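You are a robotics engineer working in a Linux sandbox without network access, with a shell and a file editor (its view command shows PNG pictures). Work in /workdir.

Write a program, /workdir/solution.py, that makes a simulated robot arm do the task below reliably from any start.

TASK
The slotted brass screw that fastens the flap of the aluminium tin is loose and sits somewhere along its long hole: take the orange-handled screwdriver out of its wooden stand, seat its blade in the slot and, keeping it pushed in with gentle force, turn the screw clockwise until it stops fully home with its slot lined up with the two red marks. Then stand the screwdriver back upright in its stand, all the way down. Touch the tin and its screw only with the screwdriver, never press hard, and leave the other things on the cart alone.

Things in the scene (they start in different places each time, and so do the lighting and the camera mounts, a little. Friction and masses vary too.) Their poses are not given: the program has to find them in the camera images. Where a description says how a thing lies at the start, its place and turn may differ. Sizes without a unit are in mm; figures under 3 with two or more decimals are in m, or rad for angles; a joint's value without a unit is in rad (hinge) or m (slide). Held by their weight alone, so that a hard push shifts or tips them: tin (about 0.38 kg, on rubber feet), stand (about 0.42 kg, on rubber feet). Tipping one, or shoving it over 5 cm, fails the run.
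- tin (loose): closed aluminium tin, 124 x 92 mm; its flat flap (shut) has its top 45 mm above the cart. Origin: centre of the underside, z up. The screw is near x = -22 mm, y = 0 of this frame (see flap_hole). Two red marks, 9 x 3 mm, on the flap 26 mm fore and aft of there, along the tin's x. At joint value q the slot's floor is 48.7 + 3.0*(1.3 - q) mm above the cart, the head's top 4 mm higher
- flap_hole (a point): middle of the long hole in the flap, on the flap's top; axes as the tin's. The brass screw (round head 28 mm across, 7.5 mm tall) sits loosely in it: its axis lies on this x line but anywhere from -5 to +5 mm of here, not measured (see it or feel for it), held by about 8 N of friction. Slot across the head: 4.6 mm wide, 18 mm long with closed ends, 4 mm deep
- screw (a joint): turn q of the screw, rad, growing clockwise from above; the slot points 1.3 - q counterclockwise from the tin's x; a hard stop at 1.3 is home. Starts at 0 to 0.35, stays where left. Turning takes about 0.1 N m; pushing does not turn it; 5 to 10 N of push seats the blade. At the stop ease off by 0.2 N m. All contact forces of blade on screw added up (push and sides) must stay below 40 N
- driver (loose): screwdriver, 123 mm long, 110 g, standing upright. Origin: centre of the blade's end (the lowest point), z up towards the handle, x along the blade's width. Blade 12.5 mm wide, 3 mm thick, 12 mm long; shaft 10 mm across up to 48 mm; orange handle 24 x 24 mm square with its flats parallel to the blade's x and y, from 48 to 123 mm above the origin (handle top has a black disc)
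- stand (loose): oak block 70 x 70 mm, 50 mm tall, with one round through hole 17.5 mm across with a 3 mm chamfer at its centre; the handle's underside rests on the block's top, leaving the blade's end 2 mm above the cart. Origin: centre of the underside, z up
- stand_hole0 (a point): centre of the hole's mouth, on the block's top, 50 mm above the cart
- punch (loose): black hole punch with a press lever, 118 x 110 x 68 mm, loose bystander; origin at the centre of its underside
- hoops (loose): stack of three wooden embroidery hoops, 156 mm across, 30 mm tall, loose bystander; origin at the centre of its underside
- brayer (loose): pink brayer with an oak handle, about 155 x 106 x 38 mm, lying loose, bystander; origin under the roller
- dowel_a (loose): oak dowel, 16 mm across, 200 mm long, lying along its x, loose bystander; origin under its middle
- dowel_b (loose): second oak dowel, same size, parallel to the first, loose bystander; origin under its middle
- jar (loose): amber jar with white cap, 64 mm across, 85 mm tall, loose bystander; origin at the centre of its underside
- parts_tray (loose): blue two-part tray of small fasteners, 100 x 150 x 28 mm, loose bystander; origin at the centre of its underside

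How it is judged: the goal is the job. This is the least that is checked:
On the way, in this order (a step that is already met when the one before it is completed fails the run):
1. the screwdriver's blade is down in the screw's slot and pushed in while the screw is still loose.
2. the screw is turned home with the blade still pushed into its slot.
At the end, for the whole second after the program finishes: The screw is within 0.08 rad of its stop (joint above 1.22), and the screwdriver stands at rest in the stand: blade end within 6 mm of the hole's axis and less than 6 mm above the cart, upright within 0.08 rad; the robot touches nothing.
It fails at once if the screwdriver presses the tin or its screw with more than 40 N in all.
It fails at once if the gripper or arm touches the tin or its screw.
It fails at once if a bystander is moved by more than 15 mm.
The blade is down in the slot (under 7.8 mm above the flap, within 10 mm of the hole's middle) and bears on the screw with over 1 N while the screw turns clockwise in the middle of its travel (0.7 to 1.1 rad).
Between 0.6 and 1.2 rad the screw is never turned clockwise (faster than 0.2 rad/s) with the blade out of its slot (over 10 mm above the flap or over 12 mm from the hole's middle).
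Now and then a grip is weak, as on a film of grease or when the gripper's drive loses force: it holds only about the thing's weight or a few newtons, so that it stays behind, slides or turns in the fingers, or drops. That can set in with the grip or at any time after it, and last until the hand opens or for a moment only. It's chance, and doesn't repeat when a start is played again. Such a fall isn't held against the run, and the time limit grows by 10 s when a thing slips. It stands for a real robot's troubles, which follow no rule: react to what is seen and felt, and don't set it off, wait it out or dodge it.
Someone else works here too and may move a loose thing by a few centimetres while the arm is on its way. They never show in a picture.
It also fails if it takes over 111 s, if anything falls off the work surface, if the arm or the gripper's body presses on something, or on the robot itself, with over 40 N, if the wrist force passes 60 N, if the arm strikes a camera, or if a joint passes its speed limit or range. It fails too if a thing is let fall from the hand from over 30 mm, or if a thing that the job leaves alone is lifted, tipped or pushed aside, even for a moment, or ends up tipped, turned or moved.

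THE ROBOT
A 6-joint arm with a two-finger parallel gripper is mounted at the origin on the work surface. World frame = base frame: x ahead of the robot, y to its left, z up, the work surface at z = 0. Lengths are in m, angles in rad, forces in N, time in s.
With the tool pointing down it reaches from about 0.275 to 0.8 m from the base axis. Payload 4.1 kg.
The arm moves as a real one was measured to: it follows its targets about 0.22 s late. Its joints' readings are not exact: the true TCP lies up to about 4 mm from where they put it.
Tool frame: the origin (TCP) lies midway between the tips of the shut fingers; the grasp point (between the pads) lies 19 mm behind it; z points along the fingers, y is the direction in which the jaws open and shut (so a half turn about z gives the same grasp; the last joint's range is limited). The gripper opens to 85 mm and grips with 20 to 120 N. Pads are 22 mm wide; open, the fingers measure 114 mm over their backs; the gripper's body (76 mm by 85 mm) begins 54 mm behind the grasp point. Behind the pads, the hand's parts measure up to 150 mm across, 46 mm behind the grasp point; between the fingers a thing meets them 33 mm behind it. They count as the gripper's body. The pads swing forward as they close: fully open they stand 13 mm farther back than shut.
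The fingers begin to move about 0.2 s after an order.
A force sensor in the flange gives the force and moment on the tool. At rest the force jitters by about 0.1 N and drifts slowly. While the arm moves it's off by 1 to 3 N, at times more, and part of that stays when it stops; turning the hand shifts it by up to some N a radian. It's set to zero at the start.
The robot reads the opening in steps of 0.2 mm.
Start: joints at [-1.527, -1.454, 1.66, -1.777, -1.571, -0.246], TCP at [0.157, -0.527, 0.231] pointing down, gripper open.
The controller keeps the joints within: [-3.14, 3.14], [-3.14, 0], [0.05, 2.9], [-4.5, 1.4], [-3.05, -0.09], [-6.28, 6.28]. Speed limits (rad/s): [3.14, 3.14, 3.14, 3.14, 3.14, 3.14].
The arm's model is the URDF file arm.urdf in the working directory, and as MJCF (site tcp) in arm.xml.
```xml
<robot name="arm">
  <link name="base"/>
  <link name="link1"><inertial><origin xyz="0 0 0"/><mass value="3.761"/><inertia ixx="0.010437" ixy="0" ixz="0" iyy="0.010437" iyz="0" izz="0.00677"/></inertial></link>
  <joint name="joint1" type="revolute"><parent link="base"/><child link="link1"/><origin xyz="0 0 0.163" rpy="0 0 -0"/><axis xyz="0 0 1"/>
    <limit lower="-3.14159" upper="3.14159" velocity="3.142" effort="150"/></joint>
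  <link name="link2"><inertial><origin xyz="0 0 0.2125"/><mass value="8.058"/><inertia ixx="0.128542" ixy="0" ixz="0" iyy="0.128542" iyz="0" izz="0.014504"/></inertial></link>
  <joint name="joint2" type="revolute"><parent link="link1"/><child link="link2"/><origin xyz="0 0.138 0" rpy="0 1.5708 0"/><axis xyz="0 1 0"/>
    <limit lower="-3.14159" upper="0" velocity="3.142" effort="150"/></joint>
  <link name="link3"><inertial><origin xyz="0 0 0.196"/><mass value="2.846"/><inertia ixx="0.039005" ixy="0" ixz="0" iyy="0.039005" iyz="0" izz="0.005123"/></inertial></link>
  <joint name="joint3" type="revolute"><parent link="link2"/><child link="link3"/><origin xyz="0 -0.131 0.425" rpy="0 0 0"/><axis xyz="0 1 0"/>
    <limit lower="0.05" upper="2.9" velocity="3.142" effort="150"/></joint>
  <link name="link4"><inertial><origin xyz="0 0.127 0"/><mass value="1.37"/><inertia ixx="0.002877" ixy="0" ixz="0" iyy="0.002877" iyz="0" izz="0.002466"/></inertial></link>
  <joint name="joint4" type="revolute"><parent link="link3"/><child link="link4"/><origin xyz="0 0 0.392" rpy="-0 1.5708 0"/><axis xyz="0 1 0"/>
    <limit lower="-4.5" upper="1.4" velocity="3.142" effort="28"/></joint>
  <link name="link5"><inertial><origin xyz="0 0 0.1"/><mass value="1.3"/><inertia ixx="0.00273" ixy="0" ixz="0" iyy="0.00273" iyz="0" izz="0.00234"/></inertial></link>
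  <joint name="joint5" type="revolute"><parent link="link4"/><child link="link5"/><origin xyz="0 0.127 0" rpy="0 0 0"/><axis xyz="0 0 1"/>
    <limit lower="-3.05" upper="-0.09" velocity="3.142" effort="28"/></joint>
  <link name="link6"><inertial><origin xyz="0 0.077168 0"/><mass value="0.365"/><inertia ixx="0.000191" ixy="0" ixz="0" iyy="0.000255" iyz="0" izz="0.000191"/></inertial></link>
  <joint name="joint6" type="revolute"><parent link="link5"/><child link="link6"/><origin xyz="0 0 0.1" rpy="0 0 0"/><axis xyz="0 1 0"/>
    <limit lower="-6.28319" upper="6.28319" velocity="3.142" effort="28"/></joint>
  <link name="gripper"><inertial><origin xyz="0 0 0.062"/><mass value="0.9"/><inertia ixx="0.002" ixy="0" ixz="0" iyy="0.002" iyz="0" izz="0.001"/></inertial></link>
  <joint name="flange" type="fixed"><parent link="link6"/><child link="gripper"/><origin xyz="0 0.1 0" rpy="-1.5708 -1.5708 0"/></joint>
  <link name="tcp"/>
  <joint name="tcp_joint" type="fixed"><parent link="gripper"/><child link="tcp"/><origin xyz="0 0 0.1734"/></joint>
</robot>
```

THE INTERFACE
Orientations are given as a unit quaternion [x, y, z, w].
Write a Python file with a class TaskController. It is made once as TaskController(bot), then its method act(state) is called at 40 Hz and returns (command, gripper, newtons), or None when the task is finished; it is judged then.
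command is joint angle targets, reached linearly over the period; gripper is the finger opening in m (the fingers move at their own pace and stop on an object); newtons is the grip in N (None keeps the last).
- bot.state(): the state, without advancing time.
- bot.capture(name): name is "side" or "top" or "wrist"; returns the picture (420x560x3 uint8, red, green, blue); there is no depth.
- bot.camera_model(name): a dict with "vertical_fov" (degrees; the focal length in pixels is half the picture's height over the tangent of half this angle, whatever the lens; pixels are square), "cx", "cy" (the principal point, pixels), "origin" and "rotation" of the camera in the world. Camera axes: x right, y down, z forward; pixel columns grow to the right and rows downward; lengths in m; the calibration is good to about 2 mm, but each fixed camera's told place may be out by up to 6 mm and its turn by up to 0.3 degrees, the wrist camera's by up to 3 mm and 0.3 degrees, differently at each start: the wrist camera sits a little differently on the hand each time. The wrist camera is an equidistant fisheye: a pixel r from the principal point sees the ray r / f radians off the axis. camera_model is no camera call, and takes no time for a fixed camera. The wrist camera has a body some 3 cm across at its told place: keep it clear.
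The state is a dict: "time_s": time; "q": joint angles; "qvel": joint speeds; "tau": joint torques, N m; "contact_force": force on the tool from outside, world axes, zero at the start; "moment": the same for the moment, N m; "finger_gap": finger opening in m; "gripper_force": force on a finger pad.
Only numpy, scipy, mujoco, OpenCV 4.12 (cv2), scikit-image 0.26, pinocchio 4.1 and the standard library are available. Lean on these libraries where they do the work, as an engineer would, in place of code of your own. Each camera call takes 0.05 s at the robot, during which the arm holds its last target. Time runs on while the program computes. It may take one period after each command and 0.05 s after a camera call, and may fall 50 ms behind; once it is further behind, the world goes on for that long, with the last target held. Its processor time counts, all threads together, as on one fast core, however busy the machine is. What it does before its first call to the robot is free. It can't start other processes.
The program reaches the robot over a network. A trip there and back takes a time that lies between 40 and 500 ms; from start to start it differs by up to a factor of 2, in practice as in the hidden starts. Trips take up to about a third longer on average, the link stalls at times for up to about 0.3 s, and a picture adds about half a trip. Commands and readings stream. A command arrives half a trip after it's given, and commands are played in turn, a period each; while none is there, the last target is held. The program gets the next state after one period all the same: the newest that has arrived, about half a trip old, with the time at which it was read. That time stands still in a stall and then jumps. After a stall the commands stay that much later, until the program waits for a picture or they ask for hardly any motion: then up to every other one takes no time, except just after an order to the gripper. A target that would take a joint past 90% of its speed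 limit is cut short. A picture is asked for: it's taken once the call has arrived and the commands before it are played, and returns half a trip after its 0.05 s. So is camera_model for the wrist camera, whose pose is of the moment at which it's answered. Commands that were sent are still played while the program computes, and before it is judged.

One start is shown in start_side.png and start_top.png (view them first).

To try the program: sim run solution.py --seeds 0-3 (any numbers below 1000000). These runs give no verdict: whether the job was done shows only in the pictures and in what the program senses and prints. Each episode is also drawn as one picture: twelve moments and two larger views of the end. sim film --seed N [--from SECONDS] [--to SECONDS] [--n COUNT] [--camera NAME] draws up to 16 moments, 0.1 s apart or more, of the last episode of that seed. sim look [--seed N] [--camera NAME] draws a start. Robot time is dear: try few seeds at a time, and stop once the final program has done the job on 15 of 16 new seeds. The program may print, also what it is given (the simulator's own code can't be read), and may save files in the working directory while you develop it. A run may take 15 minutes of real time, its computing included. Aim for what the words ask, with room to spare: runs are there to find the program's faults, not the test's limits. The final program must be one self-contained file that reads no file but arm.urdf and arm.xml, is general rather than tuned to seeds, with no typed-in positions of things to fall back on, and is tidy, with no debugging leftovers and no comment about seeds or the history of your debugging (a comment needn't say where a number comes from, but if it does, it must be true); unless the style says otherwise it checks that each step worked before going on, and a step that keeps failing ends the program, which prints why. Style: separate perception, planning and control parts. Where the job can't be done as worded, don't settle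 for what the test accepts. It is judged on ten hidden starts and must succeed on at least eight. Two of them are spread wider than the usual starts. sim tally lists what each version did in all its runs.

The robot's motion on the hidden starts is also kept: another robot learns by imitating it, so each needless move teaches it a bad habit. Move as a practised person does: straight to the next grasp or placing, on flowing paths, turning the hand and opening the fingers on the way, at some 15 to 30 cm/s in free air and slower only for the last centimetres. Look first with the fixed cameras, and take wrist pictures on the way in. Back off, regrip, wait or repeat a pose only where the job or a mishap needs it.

```bash
cd /workdir; ls -la; cat arm.xml; sim --help; nproc
```

View /workdir/start_side.png

View /workdir/start_top.png

```text
total 600
drwxr-xr-x  3 agent agent   4096 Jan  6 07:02 .
drwxr-xr-x 23 root  root    4096 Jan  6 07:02 ..
-rw-r--r--  1 agent agent   2853 Jan  1  1970 arm.urdf
-rw-r--r--  1 agent agent   1908 Jan  1  1970 arm.xml
drwxr-xr-x  2 agent agent   4096 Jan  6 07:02 pics
-rw-r--r--  1 agent agent 310265 Jan  1  1970 start_side.png
-rw-r--r--  1 agent agent 282070 Jan  1  1970 start_top.png
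<mujoco model="arm">
  <compiler angle="radian" eulerseq="XYZ"/>
  <worldbody>
    <body name="link1" pos="0 0 0.163" euler="0 0 -0">
      <joint name="joint1" axis="0 0 1" range="-3.14159 3.14159" armature="2.92"/>
      <inertial pos="0 0 0" mass="3.761" fullinertia="0.010437 0.010437 0.00677 0 0 0"/>
      <body name="link2" pos="0 0.138 0" euler="0 1.5708 0">
        <joint name="joint2" axis="0 1 0" range="-3.14159 0" armature="2.92"/>
        <inertial pos="0 0 0.2125" mass="8.058" fullinertia="0.128542 0.128542 0.014504 0 0 0"/>
        <body name="link3" pos="0 -0.131 0.425" euler="0 0 0">
          <joint name="joint3" axis="0 1 0" range="0.05 2.9" armature="2.59"/>
          <inertial pos="0 0 0.196" mass="2.846" fullinertia="0.039005 0.039005 0.005123 0 0 0"/>
          <body name="link4" pos="0 0 0.392" euler="-0 1.5708 0">
            <joint name="joint4" axis="0 1 0" range="-4.5 1.4" armature="0.302"/>
            <inertial pos="0 0.127 0" mass="1.37" fullinertia="0.002877 0.002877 0.002466 0 0 0"/>
            <body name="link5" pos="0 0.127 0" euler="0 0 0">
              <joint name="joint5" axis="0 0 1" range="-3.05 -0.09" armature="0.297"/>
              <inertial pos="0 0 0.1" mass="1.3" fullinertia="0.00273 0.00273 0.00234 0 0 0"/>
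              <body name="link6" pos="0 0 0.1" euler="0 0 0">
                <joint name="joint6" axis="0 1 0" range="-6.28319 6.28319" armature="0.292"/>
                <inertial pos="0 0.077168 0" mass="0.365" fullinertia="0.000191 0.000255 0.000191 0 0 0"/>
                <body name="gripper" pos="0 0.1 0" euler="-1.5708 -1.5708 0">
                  <inertial pos="0 0 0.062" mass="0.9" diaginertia="0.002 0.002 0.001"/>
                  <site name="tcp" pos="0 0 0.1734"/>
                </body>
              </body>
            </body>
          </body>
        </body>
      </body>
    </body>
  </worldbody>
</mujoco>usage: sim [-h] {run,look,film,tally} ...

positional arguments:
  {run,look,film,tally}

options:
  -h, --help            show this help message and exit
4
```

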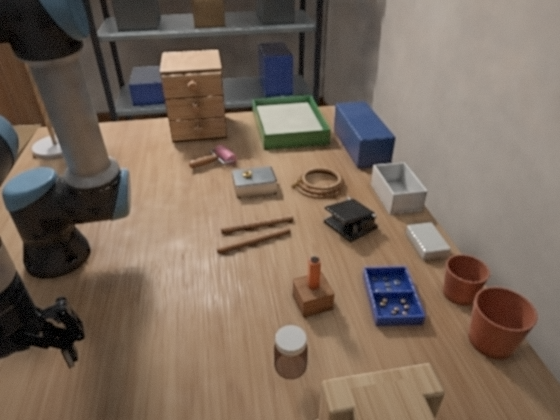

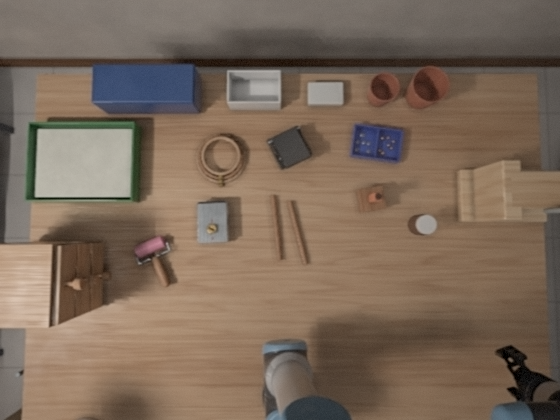

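```bash
cd /workdir; for c in run look film tally; do sim $c --help; done; ls pics; python3 -V; sim tally
```

```text
usage: sim run [-h] [--seeds SEEDS] [--film] program

positional arguments:
  program

options:
  -h, --help     show this help message and exit
  --seeds SEEDS
  --film
usage: sim look [-h] [--seed SEED] [--camera CAMERA]

options:
  -h, --help       show this help message and exit
  --seed SEED
  --camera CAMERA
usage: sim film [-h] [--seed SEED] [--from START] [--to STOP] [--n N]
                [--camera CAMERA]

options:
  -h, --help       show this help message and exit
  --seed SEED
  --from START
  --to STOP
  --n N
  --camera CAMERA
usage: sim tally [-h] [program]

positional arguments:
  program

options:
  -h, --help  show this help message and exit
Python 3.13.15
no runs yet
```

```bash
cd /workdir; mkdir -p dev data; cat > dev/probe0.py <<'E'
import numpy as np, pickle, time, os
class TaskController:
    def __init__(s, bot):
        s.bot=bot
        d={}
        st=bot.state(); print(st)
        for n in ('top','side','wrist'):
            d[n]=bot.capture(n); d[n+'_m']=bot.camera_model(n); print(n,d[n+'_m'],bot.state()['time_s'])
        d['state']=bot.state()
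        k=0
        while os.path.exists(f'data/p0_{k}.pkl'): k+=1
        pickle.dump(d,open(f'data/p0_{time.time():.3f}.pkl','wb'))
    def act(s,st): return None
E
time sim run dev/probe0.py --seeds 0-1; ls data pics; for s in 2 3 4 5; do sim look --seed $s --camera top; done
```

```text
seed 0: ran (2.68 s)
  peaks (forces smoothed over 0.04 s; joint_speed as a share of its limit): {'wrist_N': 0.02, 'joint_speed': 0.0}
  printed:
    {'time_s': 0.0, 'q': array([-1.527096, -1.4535  ,  1.660008, -1.777296, -1.5708  , -0.246108]), 'qvel': array([ 1.12012469e-03, -6.85646851e-04, -2.42831137e-03, -1.14415365e-03,
           -1.94390442e-03, -6.47785989e-05]), 'tau': array([ 2.97489890e-03, -2.78410295e+01, -2.26576966e+01, -2.50849828e+00,
            9.06632340e-03,  1.36116972e-03]), 'contact_force': array([0., 0., 0.]), 'moment': array([-5.00106040e-05, -7.03665176e-04,  4.25654383e-04]), 'gripper_force': 0.0, 'finger_gap': 0.085413}
    top {'vertical_fov': 56.16249027400127, 'cx': 284.0113031707177, 'cy': 202.44779788686003, 'origin': array([0.48975625, 0.01340149, 1.19892507]), 'rotation': array([-0.70412105,  0.70926734, -0.0248423 ,  0.02315692])} 0.2667
    side {'vertical_fov': 51.34203102443421, 'cx': 283.3855048113569, 'cy': 208.7455813618567, 'origin': array([ 0.41526786, -0.90129333,  0.72386473]), 'rotation': array([ 0.88675632, -0.07002074,  0.04000825, -0.45514796])} 0.675
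    wrist {'vertical_fov': 65.70646984690485, 'cx': 276.3851296877948, 'cy': 203.48866918484276, 'origin': array([ 0.16220916, -0.61073268,  0.37431992]), 'rotation': array([-0.14293227,  0.97640703,  0.16022717, -0.0229551 ])} 1.2833
seed 1: ran (2.18 s)
  peaks (forces smoothed over 0.04 s; joint_speed as a share of its limit): {'wrist_N': 0.02, 'joint_speed': 0.0}
  printed:
    {'time_s': 0.0, 'q': array([-1.527096, -1.4535  ,  1.659996, -1.777296, -1.5708  , -0.246096]), 'qvel': array([-0.00050083,  0.00045702, -0.00208259, -0.00026614,  0.00256671,
            0.0019805 ]), 'tau': array([ 3.71682474e-03, -2.78455159e+01, -2.26560033e+01, -2.50799019e+00,
            1.28470124e-02,  3.17868513e-03]), 'contact_force': array([0., 0., 0.]), 'moment': array([0.00815588, 0.00543694, 0.00307323]), 'gripper_force': 0.0, 'finger_gap': 0.085413}
    top {'vertical_fov': 56.16249027400127, 'cx': 284.0113031707177, 'cy': 202.44779788686003, 'origin': array([0.47225023, 0.02397404, 1.21998447]), 'rotation': array([-0.69938678,  0.71368403, -0.02696774,  0.02803537])} 0.175
    side {'vertical_fov': 51.34203102443421, 'cx': 283.3855048113569, 'cy': 208.7455813618567, 'origin': array([ 0.41483455, -0.88696443,  0.73828308]), 'rotation': array([ 0.88834053, -0.08615545,  0.03091662, -0.44996945])} 0.4333
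    wrist {'vertical_fov': 65.70646984690485, 'cx': 276.3851296877948, 'cy': 203.48866918484276, 'origin': array([ 0.16220805, -0.61073266,  0.37431692]), 'rotation': array([-0.1429325 ,  0.97640698,  0.16022723, -0.02295509])} 0.8167
2 run
data:
p0_1799219006.721.pkl
p0_1799219007.200.pkl

pics:
picture: /workdir/pics/look_1.png
picture: /workdir/pics/look_2.png
picture: /workdir/pics/look_3.png
picture: /workdir/pics/look_4.png

real	0m8.012s
user	0m0.060s
sys	0m0.005s
```

```bash
cd /workdir; for s in 6 7 8 9; do sim look --seed $s --camera top; done; python3 -c "
import cv2,numpy as np,pickle,glob
im=[cv2.imread(f'pics/look_{i}.png') for i in range(1,9)];print(im[0].shape)
cv2.imwrite('data/m.png',np.vstack([np.hstack(im[:3]),np.hstack(im[3:6]),np.hstack(im[6:]+[im[0]*0])]))
ds=[pickle.load(open(f,'rb')) for f in sorted(glob.glob('data/p0*'))]
cv2.imwrite('data/m2.png',np.vstack([np.hstack([d[n] for n in ('top','side','wrist')]) for d in ds])[...,::-1])
"
```

View /workdir/data/m.png

View /workdir/data/m2.png

```text
picture: /workdir/pics/look_5.png
picture: /workdir/pics/look_6.png
picture: /workdir/pics/look_7.png
picture: /workdir/pics/look_8.png
(420, 560, 3)
```

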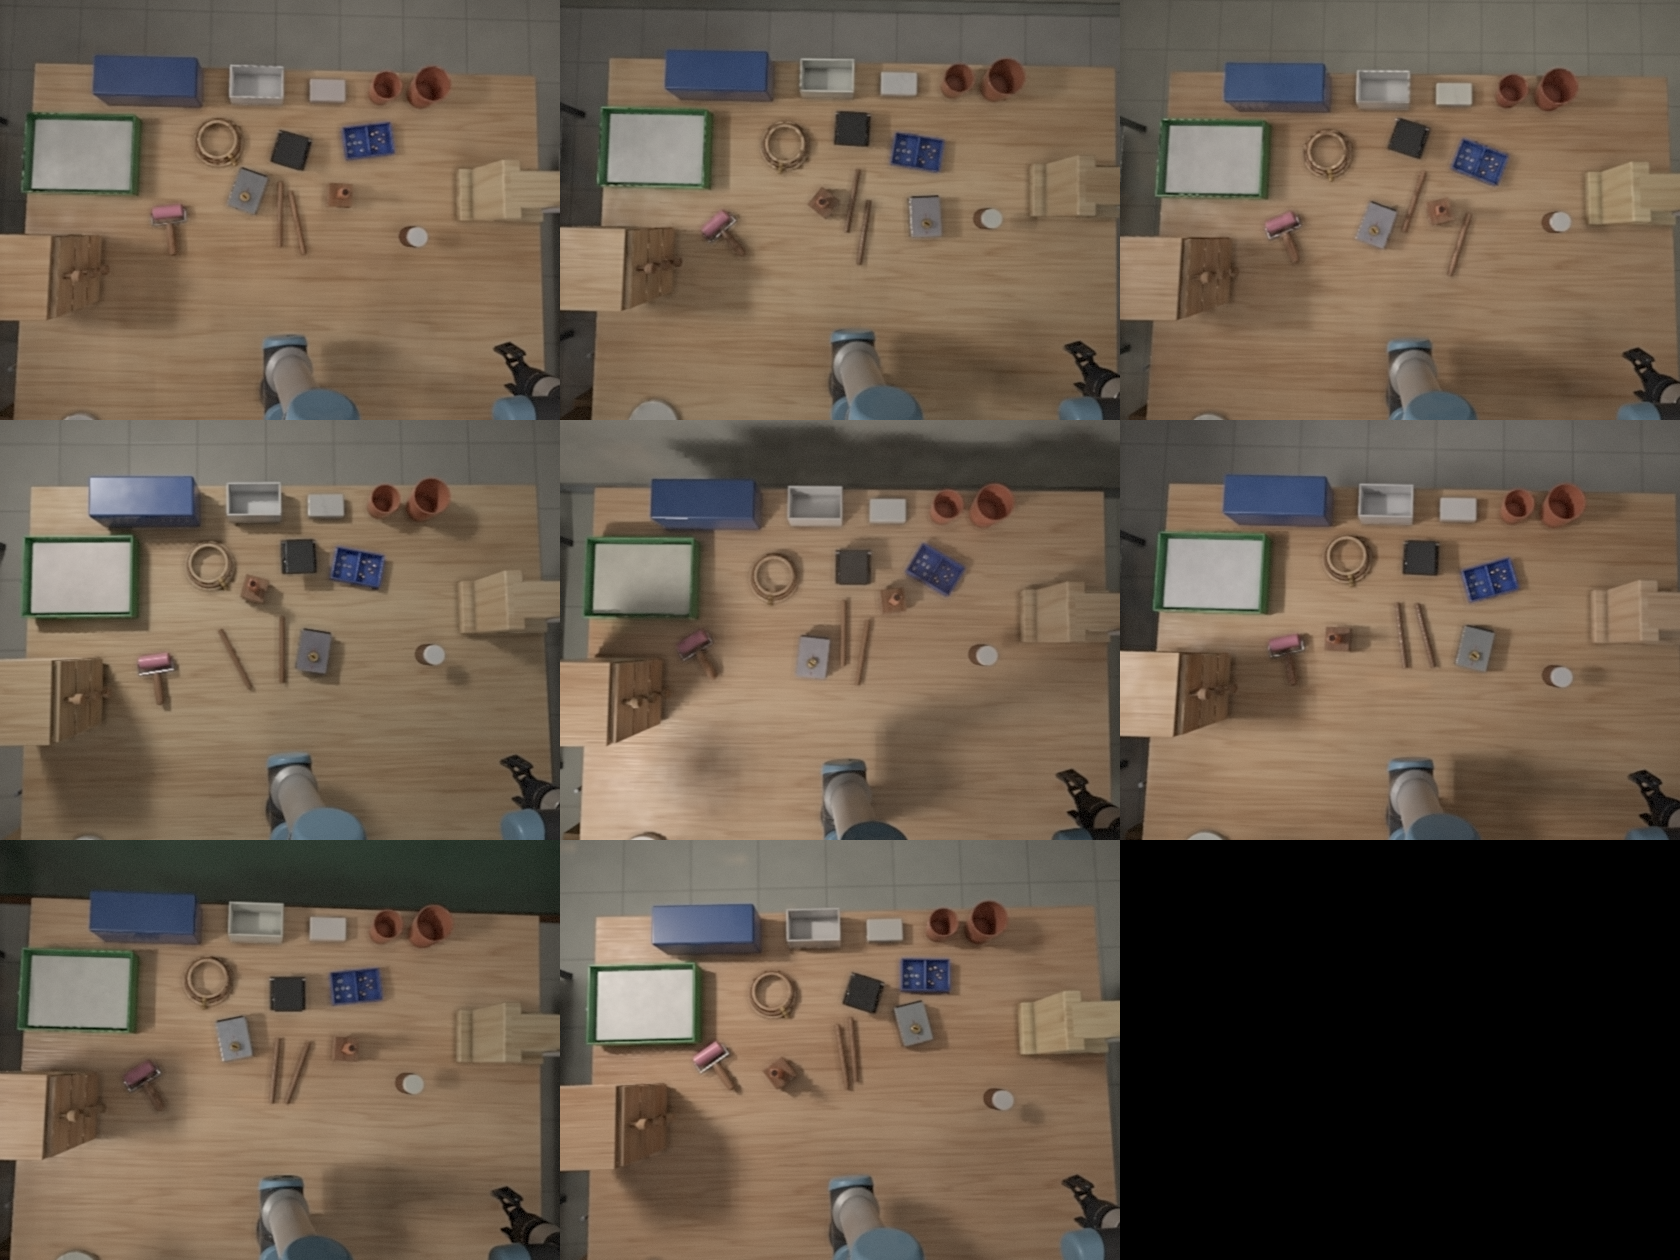

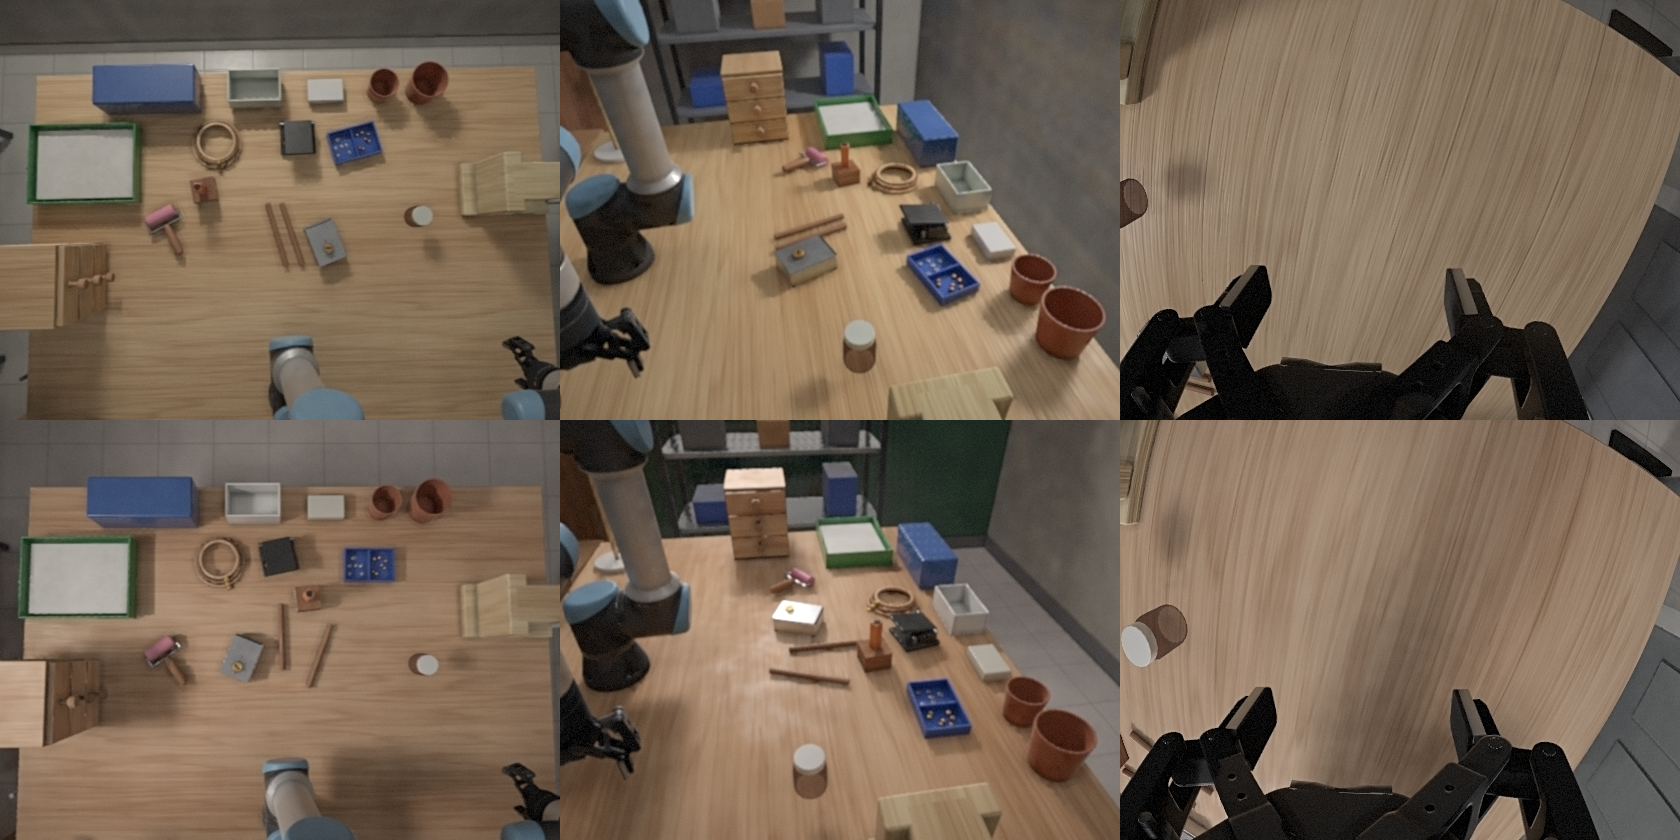

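```bash
cd /workdir; sed -i 's/; print(st)//; s/; print(n,d.*$/; print(bot.state()["time_s"],end=" ")/' dev/probe0.py; sim run dev/probe0.py --seeds 2-13 | grep -v peaks; python3 -c "
import cv2,numpy as np,pickle,glob,mujoco
from scipy.spatial.transform import Rotation as R
ds=[pickle.load(open(f,'rb')) for f in sorted(glob.glob('data/p0*'))]
m=mujoco.MjModel.from_xml_path('arm.xml');d=mujoco.MjData(m)
for e in ds[:3]:
  d.qpos[:]=e['state']['q'];mujoco.mj_kinematics(m,d);Rt=d.site_xmat[0].reshape(3,3);p=d.site_xpos[0]
  print(p,Rt.round(3));print(Rt.T@(e['wrist_m']['origin']-p),(Rt.T@R.from_quat(e['wrist_m']['rotation']).as_matrix()).round(4))
ims=[cv2.resize(np.hstack([d['top'][120:280,170:410],d['side'][130:330,170:410][::1][20:180]]),None,fx=1.5,fy=1.5,interpolation=cv2.INTER_CUBIC) for d in ds]
cv2.imwrite('data/m2.png',np.vstack([np.hstack(ims[i:i+2]) for i in range(0,14,2)])[...,::-1])
"
```

View /workdir/data/m2.png

```text
seed 2: ran (2.11 s)
  printed:
    0.1667 0.4 0.75 
seed 3: ran (2.28 s)
  printed:
    0.2 0.4833 0.9083 
seed 4: ran (2.11 s)
  printed:
    0.1583 0.4 0.75 
seed 5: ran (2.37 s)
  printed:
    0.2167 0.5167 0.9833 
seed 6: ran (2.71 s)
  printed:
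    0.2667 0.6417 1.3 
seed 7: ran (2.59 s)
  printed:
    0.25 0.6 1.1917 
seed 8: ran (2.3 s)
  printed:
    0.2 0.5167 0.9333 
seed 9: ran (2.68 s)
  printed:
    0.2833 0.6583 1.275 
seed 10: ran (2.53 s)
  printed:
    0.2333 0.5417 1.1417 
seed 11: ran (2.49 s)
  printed:
    0.2417 0.575 1.0833 
seed 12: ran (2.48 s)
  printed:
    0.2083 0.575 1.0917 
seed 13: ran (2.34 s)
  printed:
    0.2083 0.525 0.9667 
12 run
[ 0.15716686 -0.52704794  0.23130534] [[ 0.286 -0.958 -0.   ]
 [-0.958 -0.286  0.   ]
 [-0.     0.    -1.   ]]
[ 0.08163509  0.01908372 -0.14301183] [[ 7.000e-04 -9.476e-01 -3.195e-01]
 [ 1.000e+00  1.000e-03 -7.000e-04]
 [ 1.000e-03 -3.195e-01  9.476e-01]]
[ 0.15717319 -0.52704605  0.23130534] [[ 0.286 -0.958 -0.   ]
 [-0.958 -0.286  0.   ]
 [-0.     0.    -1.   ]]
[ 0.08163543  0.01908927 -0.14301482] [[ 7.000e-04 -9.476e-01 -3.195e-01]
 [ 1.000e+00  1.000e-03 -7.000e-04]
 [ 1.000e-03 -3.195e-01  9.476e-01]]
[ 0.15717314 -0.52704509  0.23130073] [[ 0.286 -0.958 -0.   ]
 [-0.958 -0.286  0.   ]
 [-0.     0.    -1.   ]]
[ 0.08163724  0.01909095 -0.14301732] [[ 7.000e-04 -9.476e-01 -3.195e-01]
 [ 1.000e+00  1.000e-03 -7.000e-04]
 [ 1.000e-03 -3.195e-01  9.476e-01]]
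```

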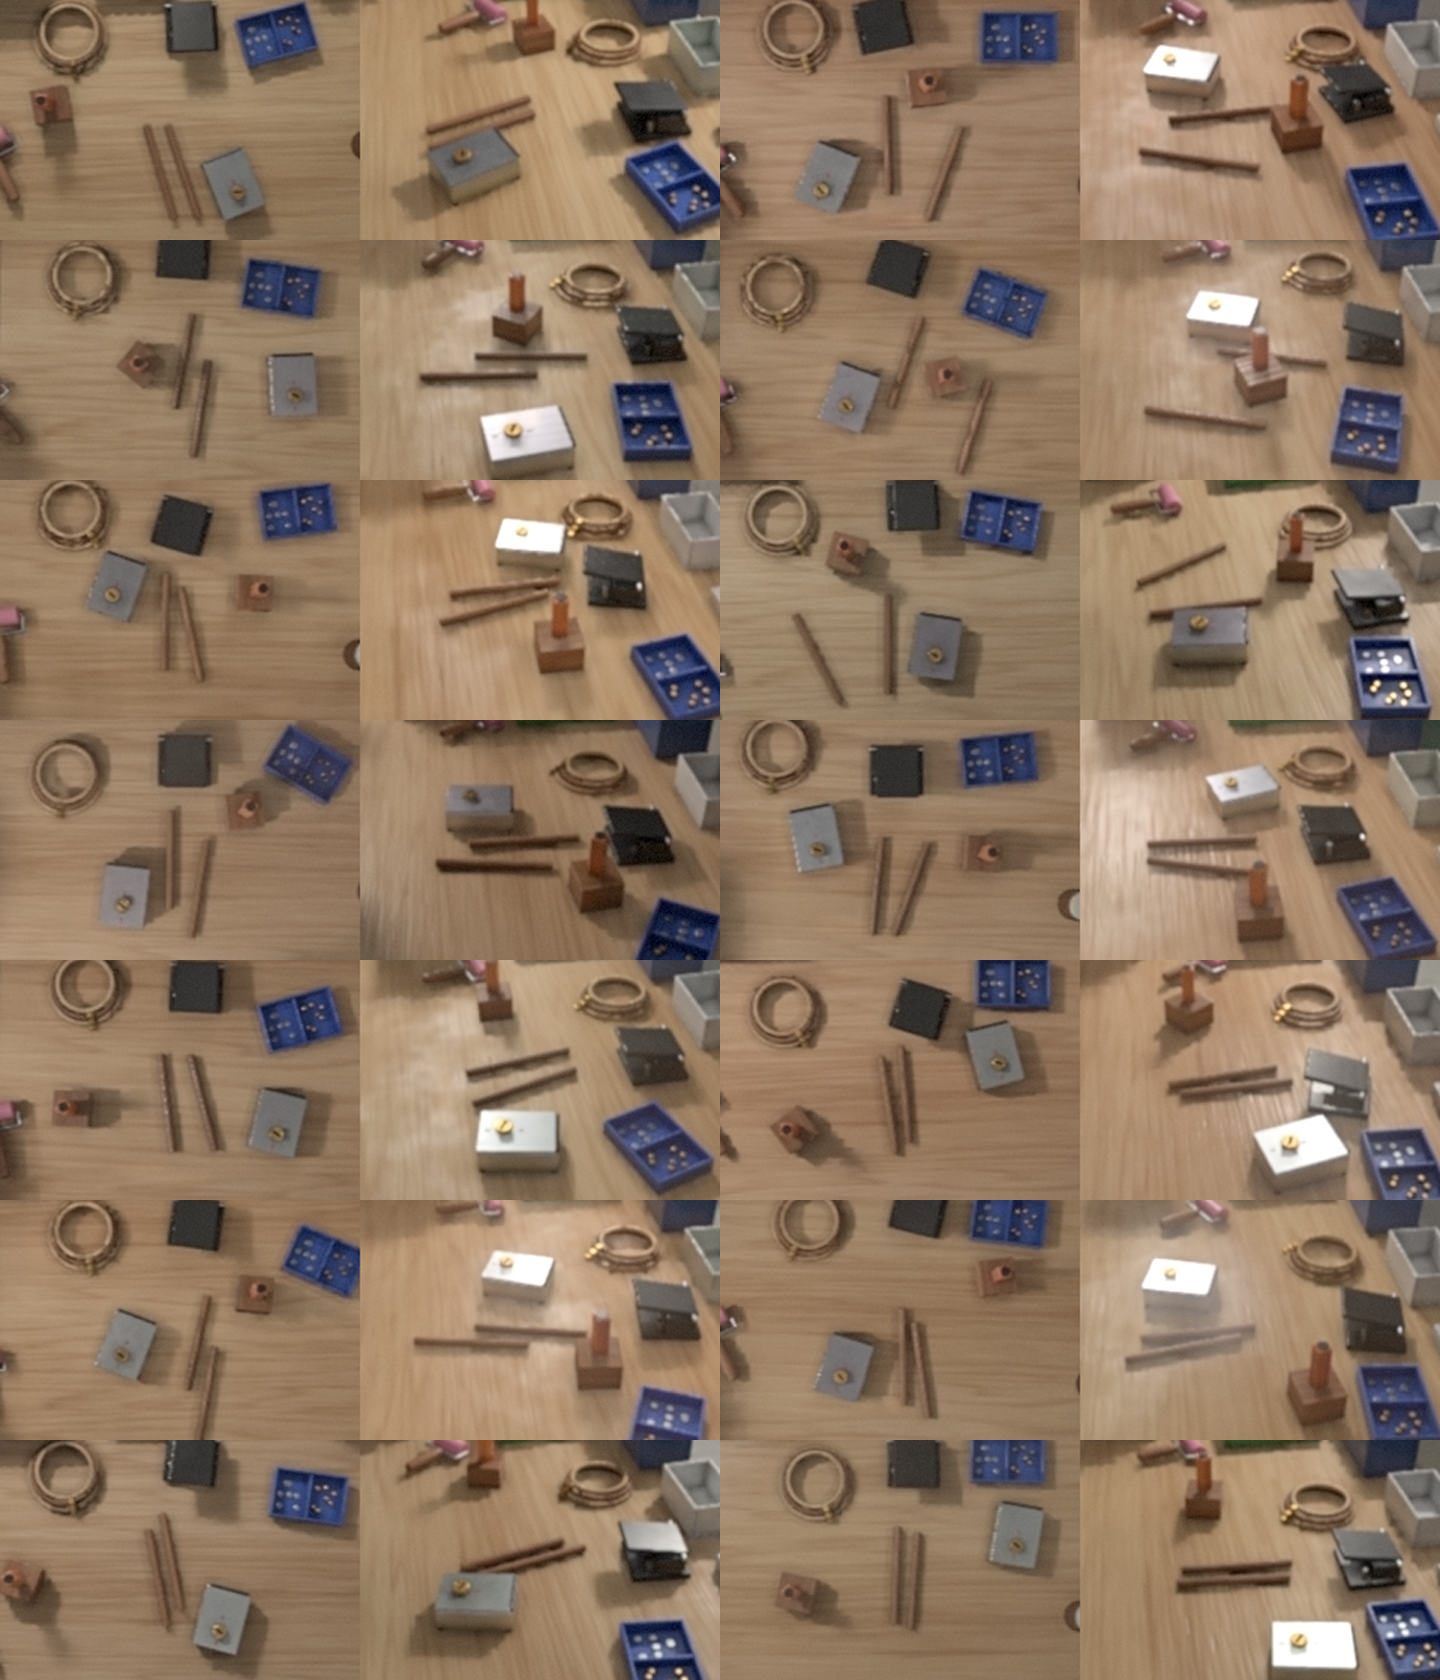

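```bash
cd /workdir; cat > dev/base.py <<'E'
import numpy as np, cv2, mujoco
from scipy.spatial.transform import Rotation
cv2.setNumThreads(1)
def rot_z(a):
    c,s=np.cos(a),np.sin(a); return np.array([[c,-s,0],[s,c,0],[0,0,1.]])
def down(yaw): return rot_z(yaw)@np.diag([1.,-1,-1])
class View:
    def __init__(s,img,m,fisheye=False):
        s.img=img; s.f=img.shape[0]/2/np.tan(np.radians(m['vertical_fov'])/2); s.c=np.array([m['cx'],m['cy']])
        s.o=np.array(m['origin']); s.R=Rotation.from_quat(m['rotation']).as_matrix(); s.fisheye=fisheye
    def project(s,P):
        p=(np.asarray(P)-s.o)@s.R
        if not s.fisheye: return s.c+s.f*p[...,:2]/p[...,2:]
        r=np.maximum(np.hypot(p[...,0],p[...,1]),1e-9)
        return s.c+s.f*p[...,:2]*(np.arctan2(r,p[...,2])/r)[...,None]
    def sample(s,P,img=None):
        uv=s.project(P).astype(np.float32)
        return cv2.remap(s.img if img is None else img,uv,None,cv2.INTER_LINEAR,borderMode=cv2.BORDER_REPLICATE)
def grid(xs,ys,z):
    X,Y=np.meshgrid(xs,ys); return np.stack([X,Y,np.full_like(X,z)],-1)
def chroma(img):
    f=np.log(img.astype(np.float32)+8); return f[...,0]-f[...,1], f[...,0]-f[...,2], f.mean(-1)
STEP=0.003
XS=np.arange(0.2,0.85,STEP); YS=np.arange(-0.55,0.55,STEP)
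def find_tin(top):
    rg,rb,l=chroma(top.sample(grid(XS,YS,0.045)))
    wood=np.median(rb)
    grey=((rb<0.5*wood)&(rb>-0.4)&(l>np.median(l)-0.7)).astype(np.uint8)
    grey=cv2.morphologyEx(grey,cv2.MORPH_OPEN,np.ones((3,3)))
    best=None
    for c in cv2.findContours(grey,cv2.RETR_EXTERNAL,cv2.CHAIN_APPROX_SIMPLE)[0]:
        (u,v),(w,h),a=cv2.minAreaRect(c)
        if w<h: w,h,a=h,w,a+90
        err=abs(w*STEP-0.122)+abs(h*STEP-0.092)
        if err>0.05: continue
        m=np.zeros_like(grey); cv2.fillConvexPoly(m,cv2.convexHull(c),1); m=cv2.erode(m,np.ones((9,9)))
        sp=cv2.GaussianBlur(rb,(0,0),2)*m
        j,i=np.unravel_index(sp.argmax(),sp.shape)
        score=sp.max()-10*err
        ax=np.array([np.cos(np.radians(a)),np.sin(np.radians(a))])
        if ax@[i-u,j-v]>0: ax=-ax
        if best is None or score>best[0]: best=(score,np.array([XS[i],YS[j]]),np.arctan2(ax[1],ax[0]),err)
    return best
def find_driver(top,side):
    rg,rb,l=chroma(top.sample(grid(XS,YS,0.125)))
    G=lambda a,s:cv2.GaussianBlur(a,(0,0),s)
    dark=G(l,4)-G(l,1.2)
    red=G(rg,5)-np.median(rg)
    srg=chroma(side.img)[0]
    col=np.mean([side.sample(grid(XS,YS,z),srg) for z in (0.07,0.09,0.11)],0)
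    col=col-np.median(col)
    col=cv2.dilate(col,np.ones((5,5)))
    sc=np.clip(dark,0,None)*np.clip(red,0,None)*np.clip(col,0,None)
    j,i=np.unravel_index(sc.argmax(),sc.shape)
    s2=sc.copy(); cv2.circle(s2,(int(i),int(j)),12,0,-1); j2,i2=np.unravel_index(s2.argmax(),sc.shape)
    return np.array([XS[i],YS[j]]),sc.max(),s2.max(),(XS[i2],YS[j2]),dark[j,i],red[j,i],col[j,i]
class Arm:
    def __init__(s):
        s.m=mujoco.MjModel.from_xml_path('arm.xml'); s.d=mujoco.MjData(s.m)
    def fk(s,q):
        s.d.qpos[:]=q; mujoco.mj_kinematics(s.m,s.d); return s.d.site_xpos[0].copy(),s.d.site_xmat[0].reshape(3,3).copy()
    def ik(s,p,R,q):
        q=np.array(q); J=np.zeros((6,6))
        for _ in range(20):
            p0,R0=s.fk(q); e=np.r_[p-p0,Rotation.from_matrix(R@R0.T).as_rotvec()]
            if np.abs(e).max()<1e-6: break
            mujoco.mj_comPos(s.m,s.d); mujoco.mj_jacSite(s.m,s.d,J[:3],J[3:],0)
            q+=np.linalg.solve(J,e)
        return q
E
cat > dev/t0.py <<'E'
import sys,pickle,glob,time; sys.path.insert(0,'dev')
from base import *
np.set_printoptions(precision=3,suppress=True)
for f in sorted(glob.glob('data/p0*')):
    d=pickle.load(open(f,'rb')); top=View(d['top'],d['top_m']); side=View(d['side'],d['side_m'])
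    t=time.time(); a=find_tin(top); b=find_driver(top,side)
    print(np.hstack(a),np.hstack(b),round(time.time()-t,3))
E
python3 dev/t0.py
```

```text
[ 0.416  0.425 -0.103  0.349  0.006] [ 0.848 -0.343  0.025  0.019  0.608  0.266  0.465  0.157  0.343] 0.062
[ 0.442  0.44   0.149 -0.395  0.003] [ 0.641 -0.058  0.022  0.008  0.848 -0.364  0.437  0.127  0.397] 0.057
[ 0.456  0.491 -0.211  0.062  0.005] [ 0.545  0.098  0.014  0.004  0.848 -0.367  0.312  0.113  0.391] 0.048
[ 0.461  0.485  0.119 -0.353  0.002] [ 0.848 -0.349  0.011  0.011  0.545 -0.076  0.233  0.122  0.392] 0.06
[ 0.438  0.587  0.131 -0.322  0.005] [ 0.596 -0.157  0.021  0.002  0.848 -0.373  0.452  0.122  0.376] 0.056
[ 0.482  0.455 -0.07  -0.175  0.003] [ 0.662  0.101  0.029  0.013  0.848 -0.346  0.473  0.147  0.413] 0.06
[ 0.344  0.449  0.101 -0.105  0.006] [ 0.638 -0.136  0.014  0.005  0.503  0.392  0.28   0.114  0.431] 0.055
[0.422 0.548 0.149 0.223 0.004] [ 0.548 -0.181  0.013  0.006  0.845 -0.37   0.35   0.121  0.307] 0.061
[ 0.447  0.47  -0.175 -0.211  0.004] [0.509 0.23  0.013 0.004 0.506 0.194 0.389 0.112 0.301] 0.055
[ 0.478  0.611 -0.199  0.207  0.003] [ 0.488  0.215  0.012  0.009  0.848 -0.361  0.344  0.126  0.285] 0.082
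[ 0.45   0.5    0.134 -0.373  0.004] [ 0.623 -0.139  0.014  0.008  0.848 -0.352  0.444  0.125  0.262] 0.072
[ 0.445  0.437  0.107 -0.278  0.002] [ 0.647 -0.205  0.021  0.006  0.848 -0.358  0.411  0.139  0.359] 0.098
[ 0.485  0.434 -0.079 -0.254  0.001] [0.533 0.314 0.018 0.009 0.524 0.254 0.414 0.129 0.338] 0.081
[ 0.422  0.599 -0.229 -0.19   0.003] [0.509 0.215 0.009 0.004 0.491 0.407 0.251 0.097 0.382] 0.122
```

```bash
cd /workdir; python3 - <<'E'
s=open('dev/base.py').read()
a=s.index("    srg=chroma(side.img)"); b=s.index("    sc=np.clip(dark")
s=s[:a]+'''    srg=cv2.morphologyEx(cv2.GaussianBlur(chroma(side.img)[0],(0,0),1),cv2.MORPH_TOPHAT,np.ones((1,21)))
    col=np.min([side.sample(grid(XS,YS,z),srg) for z in (0.075,0.09,0.105)],0)
    col=cv2.dilate(col,np.ones((5,5)))
    red=cv2.morphologyEx(G(rg,3),cv2.MORPH_TOPHAT,np.ones((35,35)))
    X,Y=np.meshgrid(XS,YS); col=col*(np.hypot(X,Y)<0.8)
'''+s[b:]
open('dev/base.py','w').write(s)
E
python3 dev/t0.py
```

```text
[ 0.416  0.425 -0.103  0.349  0.006] [0.608 0.269 0.025 0.003 0.62  0.224 0.398 0.168 0.367] 0.07
[ 0.442  0.44   0.149 -0.395  0.003] [ 0.641 -0.058  0.023  0.001  0.626 -0.091  0.437  0.15   0.346] 0.071
[ 0.456  0.491 -0.211  0.062  0.005] [0.545 0.098 0.017 0.003 0.551 0.062 0.312 0.136 0.401] 0.076
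[ 0.461  0.485  0.119 -0.353  0.002] [ 0.545 -0.076  0.014  0.001  0.5    0.332  0.375  0.148  0.246] 0.091
[ 0.438  0.587  0.131 -0.322  0.005] [ 0.596 -0.157  0.022  0.001  0.611 -0.124  0.452  0.156  0.316] 0.071
[ 0.482  0.455 -0.07  -0.175  0.003] [0.662 0.101 0.031 0.005 0.638 0.074 0.473 0.186 0.354] 0.086
[ 0.344  0.449  0.101 -0.105  0.006] [ 0.638 -0.136  0.01   0.001  0.641 -0.1    0.28   0.118  0.31 ] 0.072
[0.422 0.548 0.149 0.223 0.004] [ 0.548 -0.184  0.01   0.     0.572 -0.157  0.368  0.115  0.232] 0.07
[ 0.447  0.47  -0.175 -0.211  0.004] [0.509 0.23  0.014 0.005 0.506 0.194 0.389 0.142 0.254] 0.065
[ 0.478  0.611 -0.199  0.207  0.003] [0.482 0.191 0.01  0.001 0.488 0.236 0.226 0.165 0.274] 0.073
[ 0.45   0.5    0.134 -0.373  0.004] [ 0.623 -0.139  0.016  0.003  0.485  0.353  0.444  0.156  0.23 ] 0.066
[ 0.445  0.437  0.107 -0.278  0.002] [ 0.647 -0.205  0.016  0.001  0.644 -0.169  0.411  0.141  0.269] 0.064
[ 0.485  0.434 -0.079 -0.254  0.001] [0.533 0.314 0.014 0.005 0.521 0.257 0.414 0.14  0.237] 0.067
[ 0.422  0.599 -0.229 -0.19   0.003] [0.509 0.215 0.008 0.002 0.494 0.182 0.251 0.096 0.345] 0.109
```

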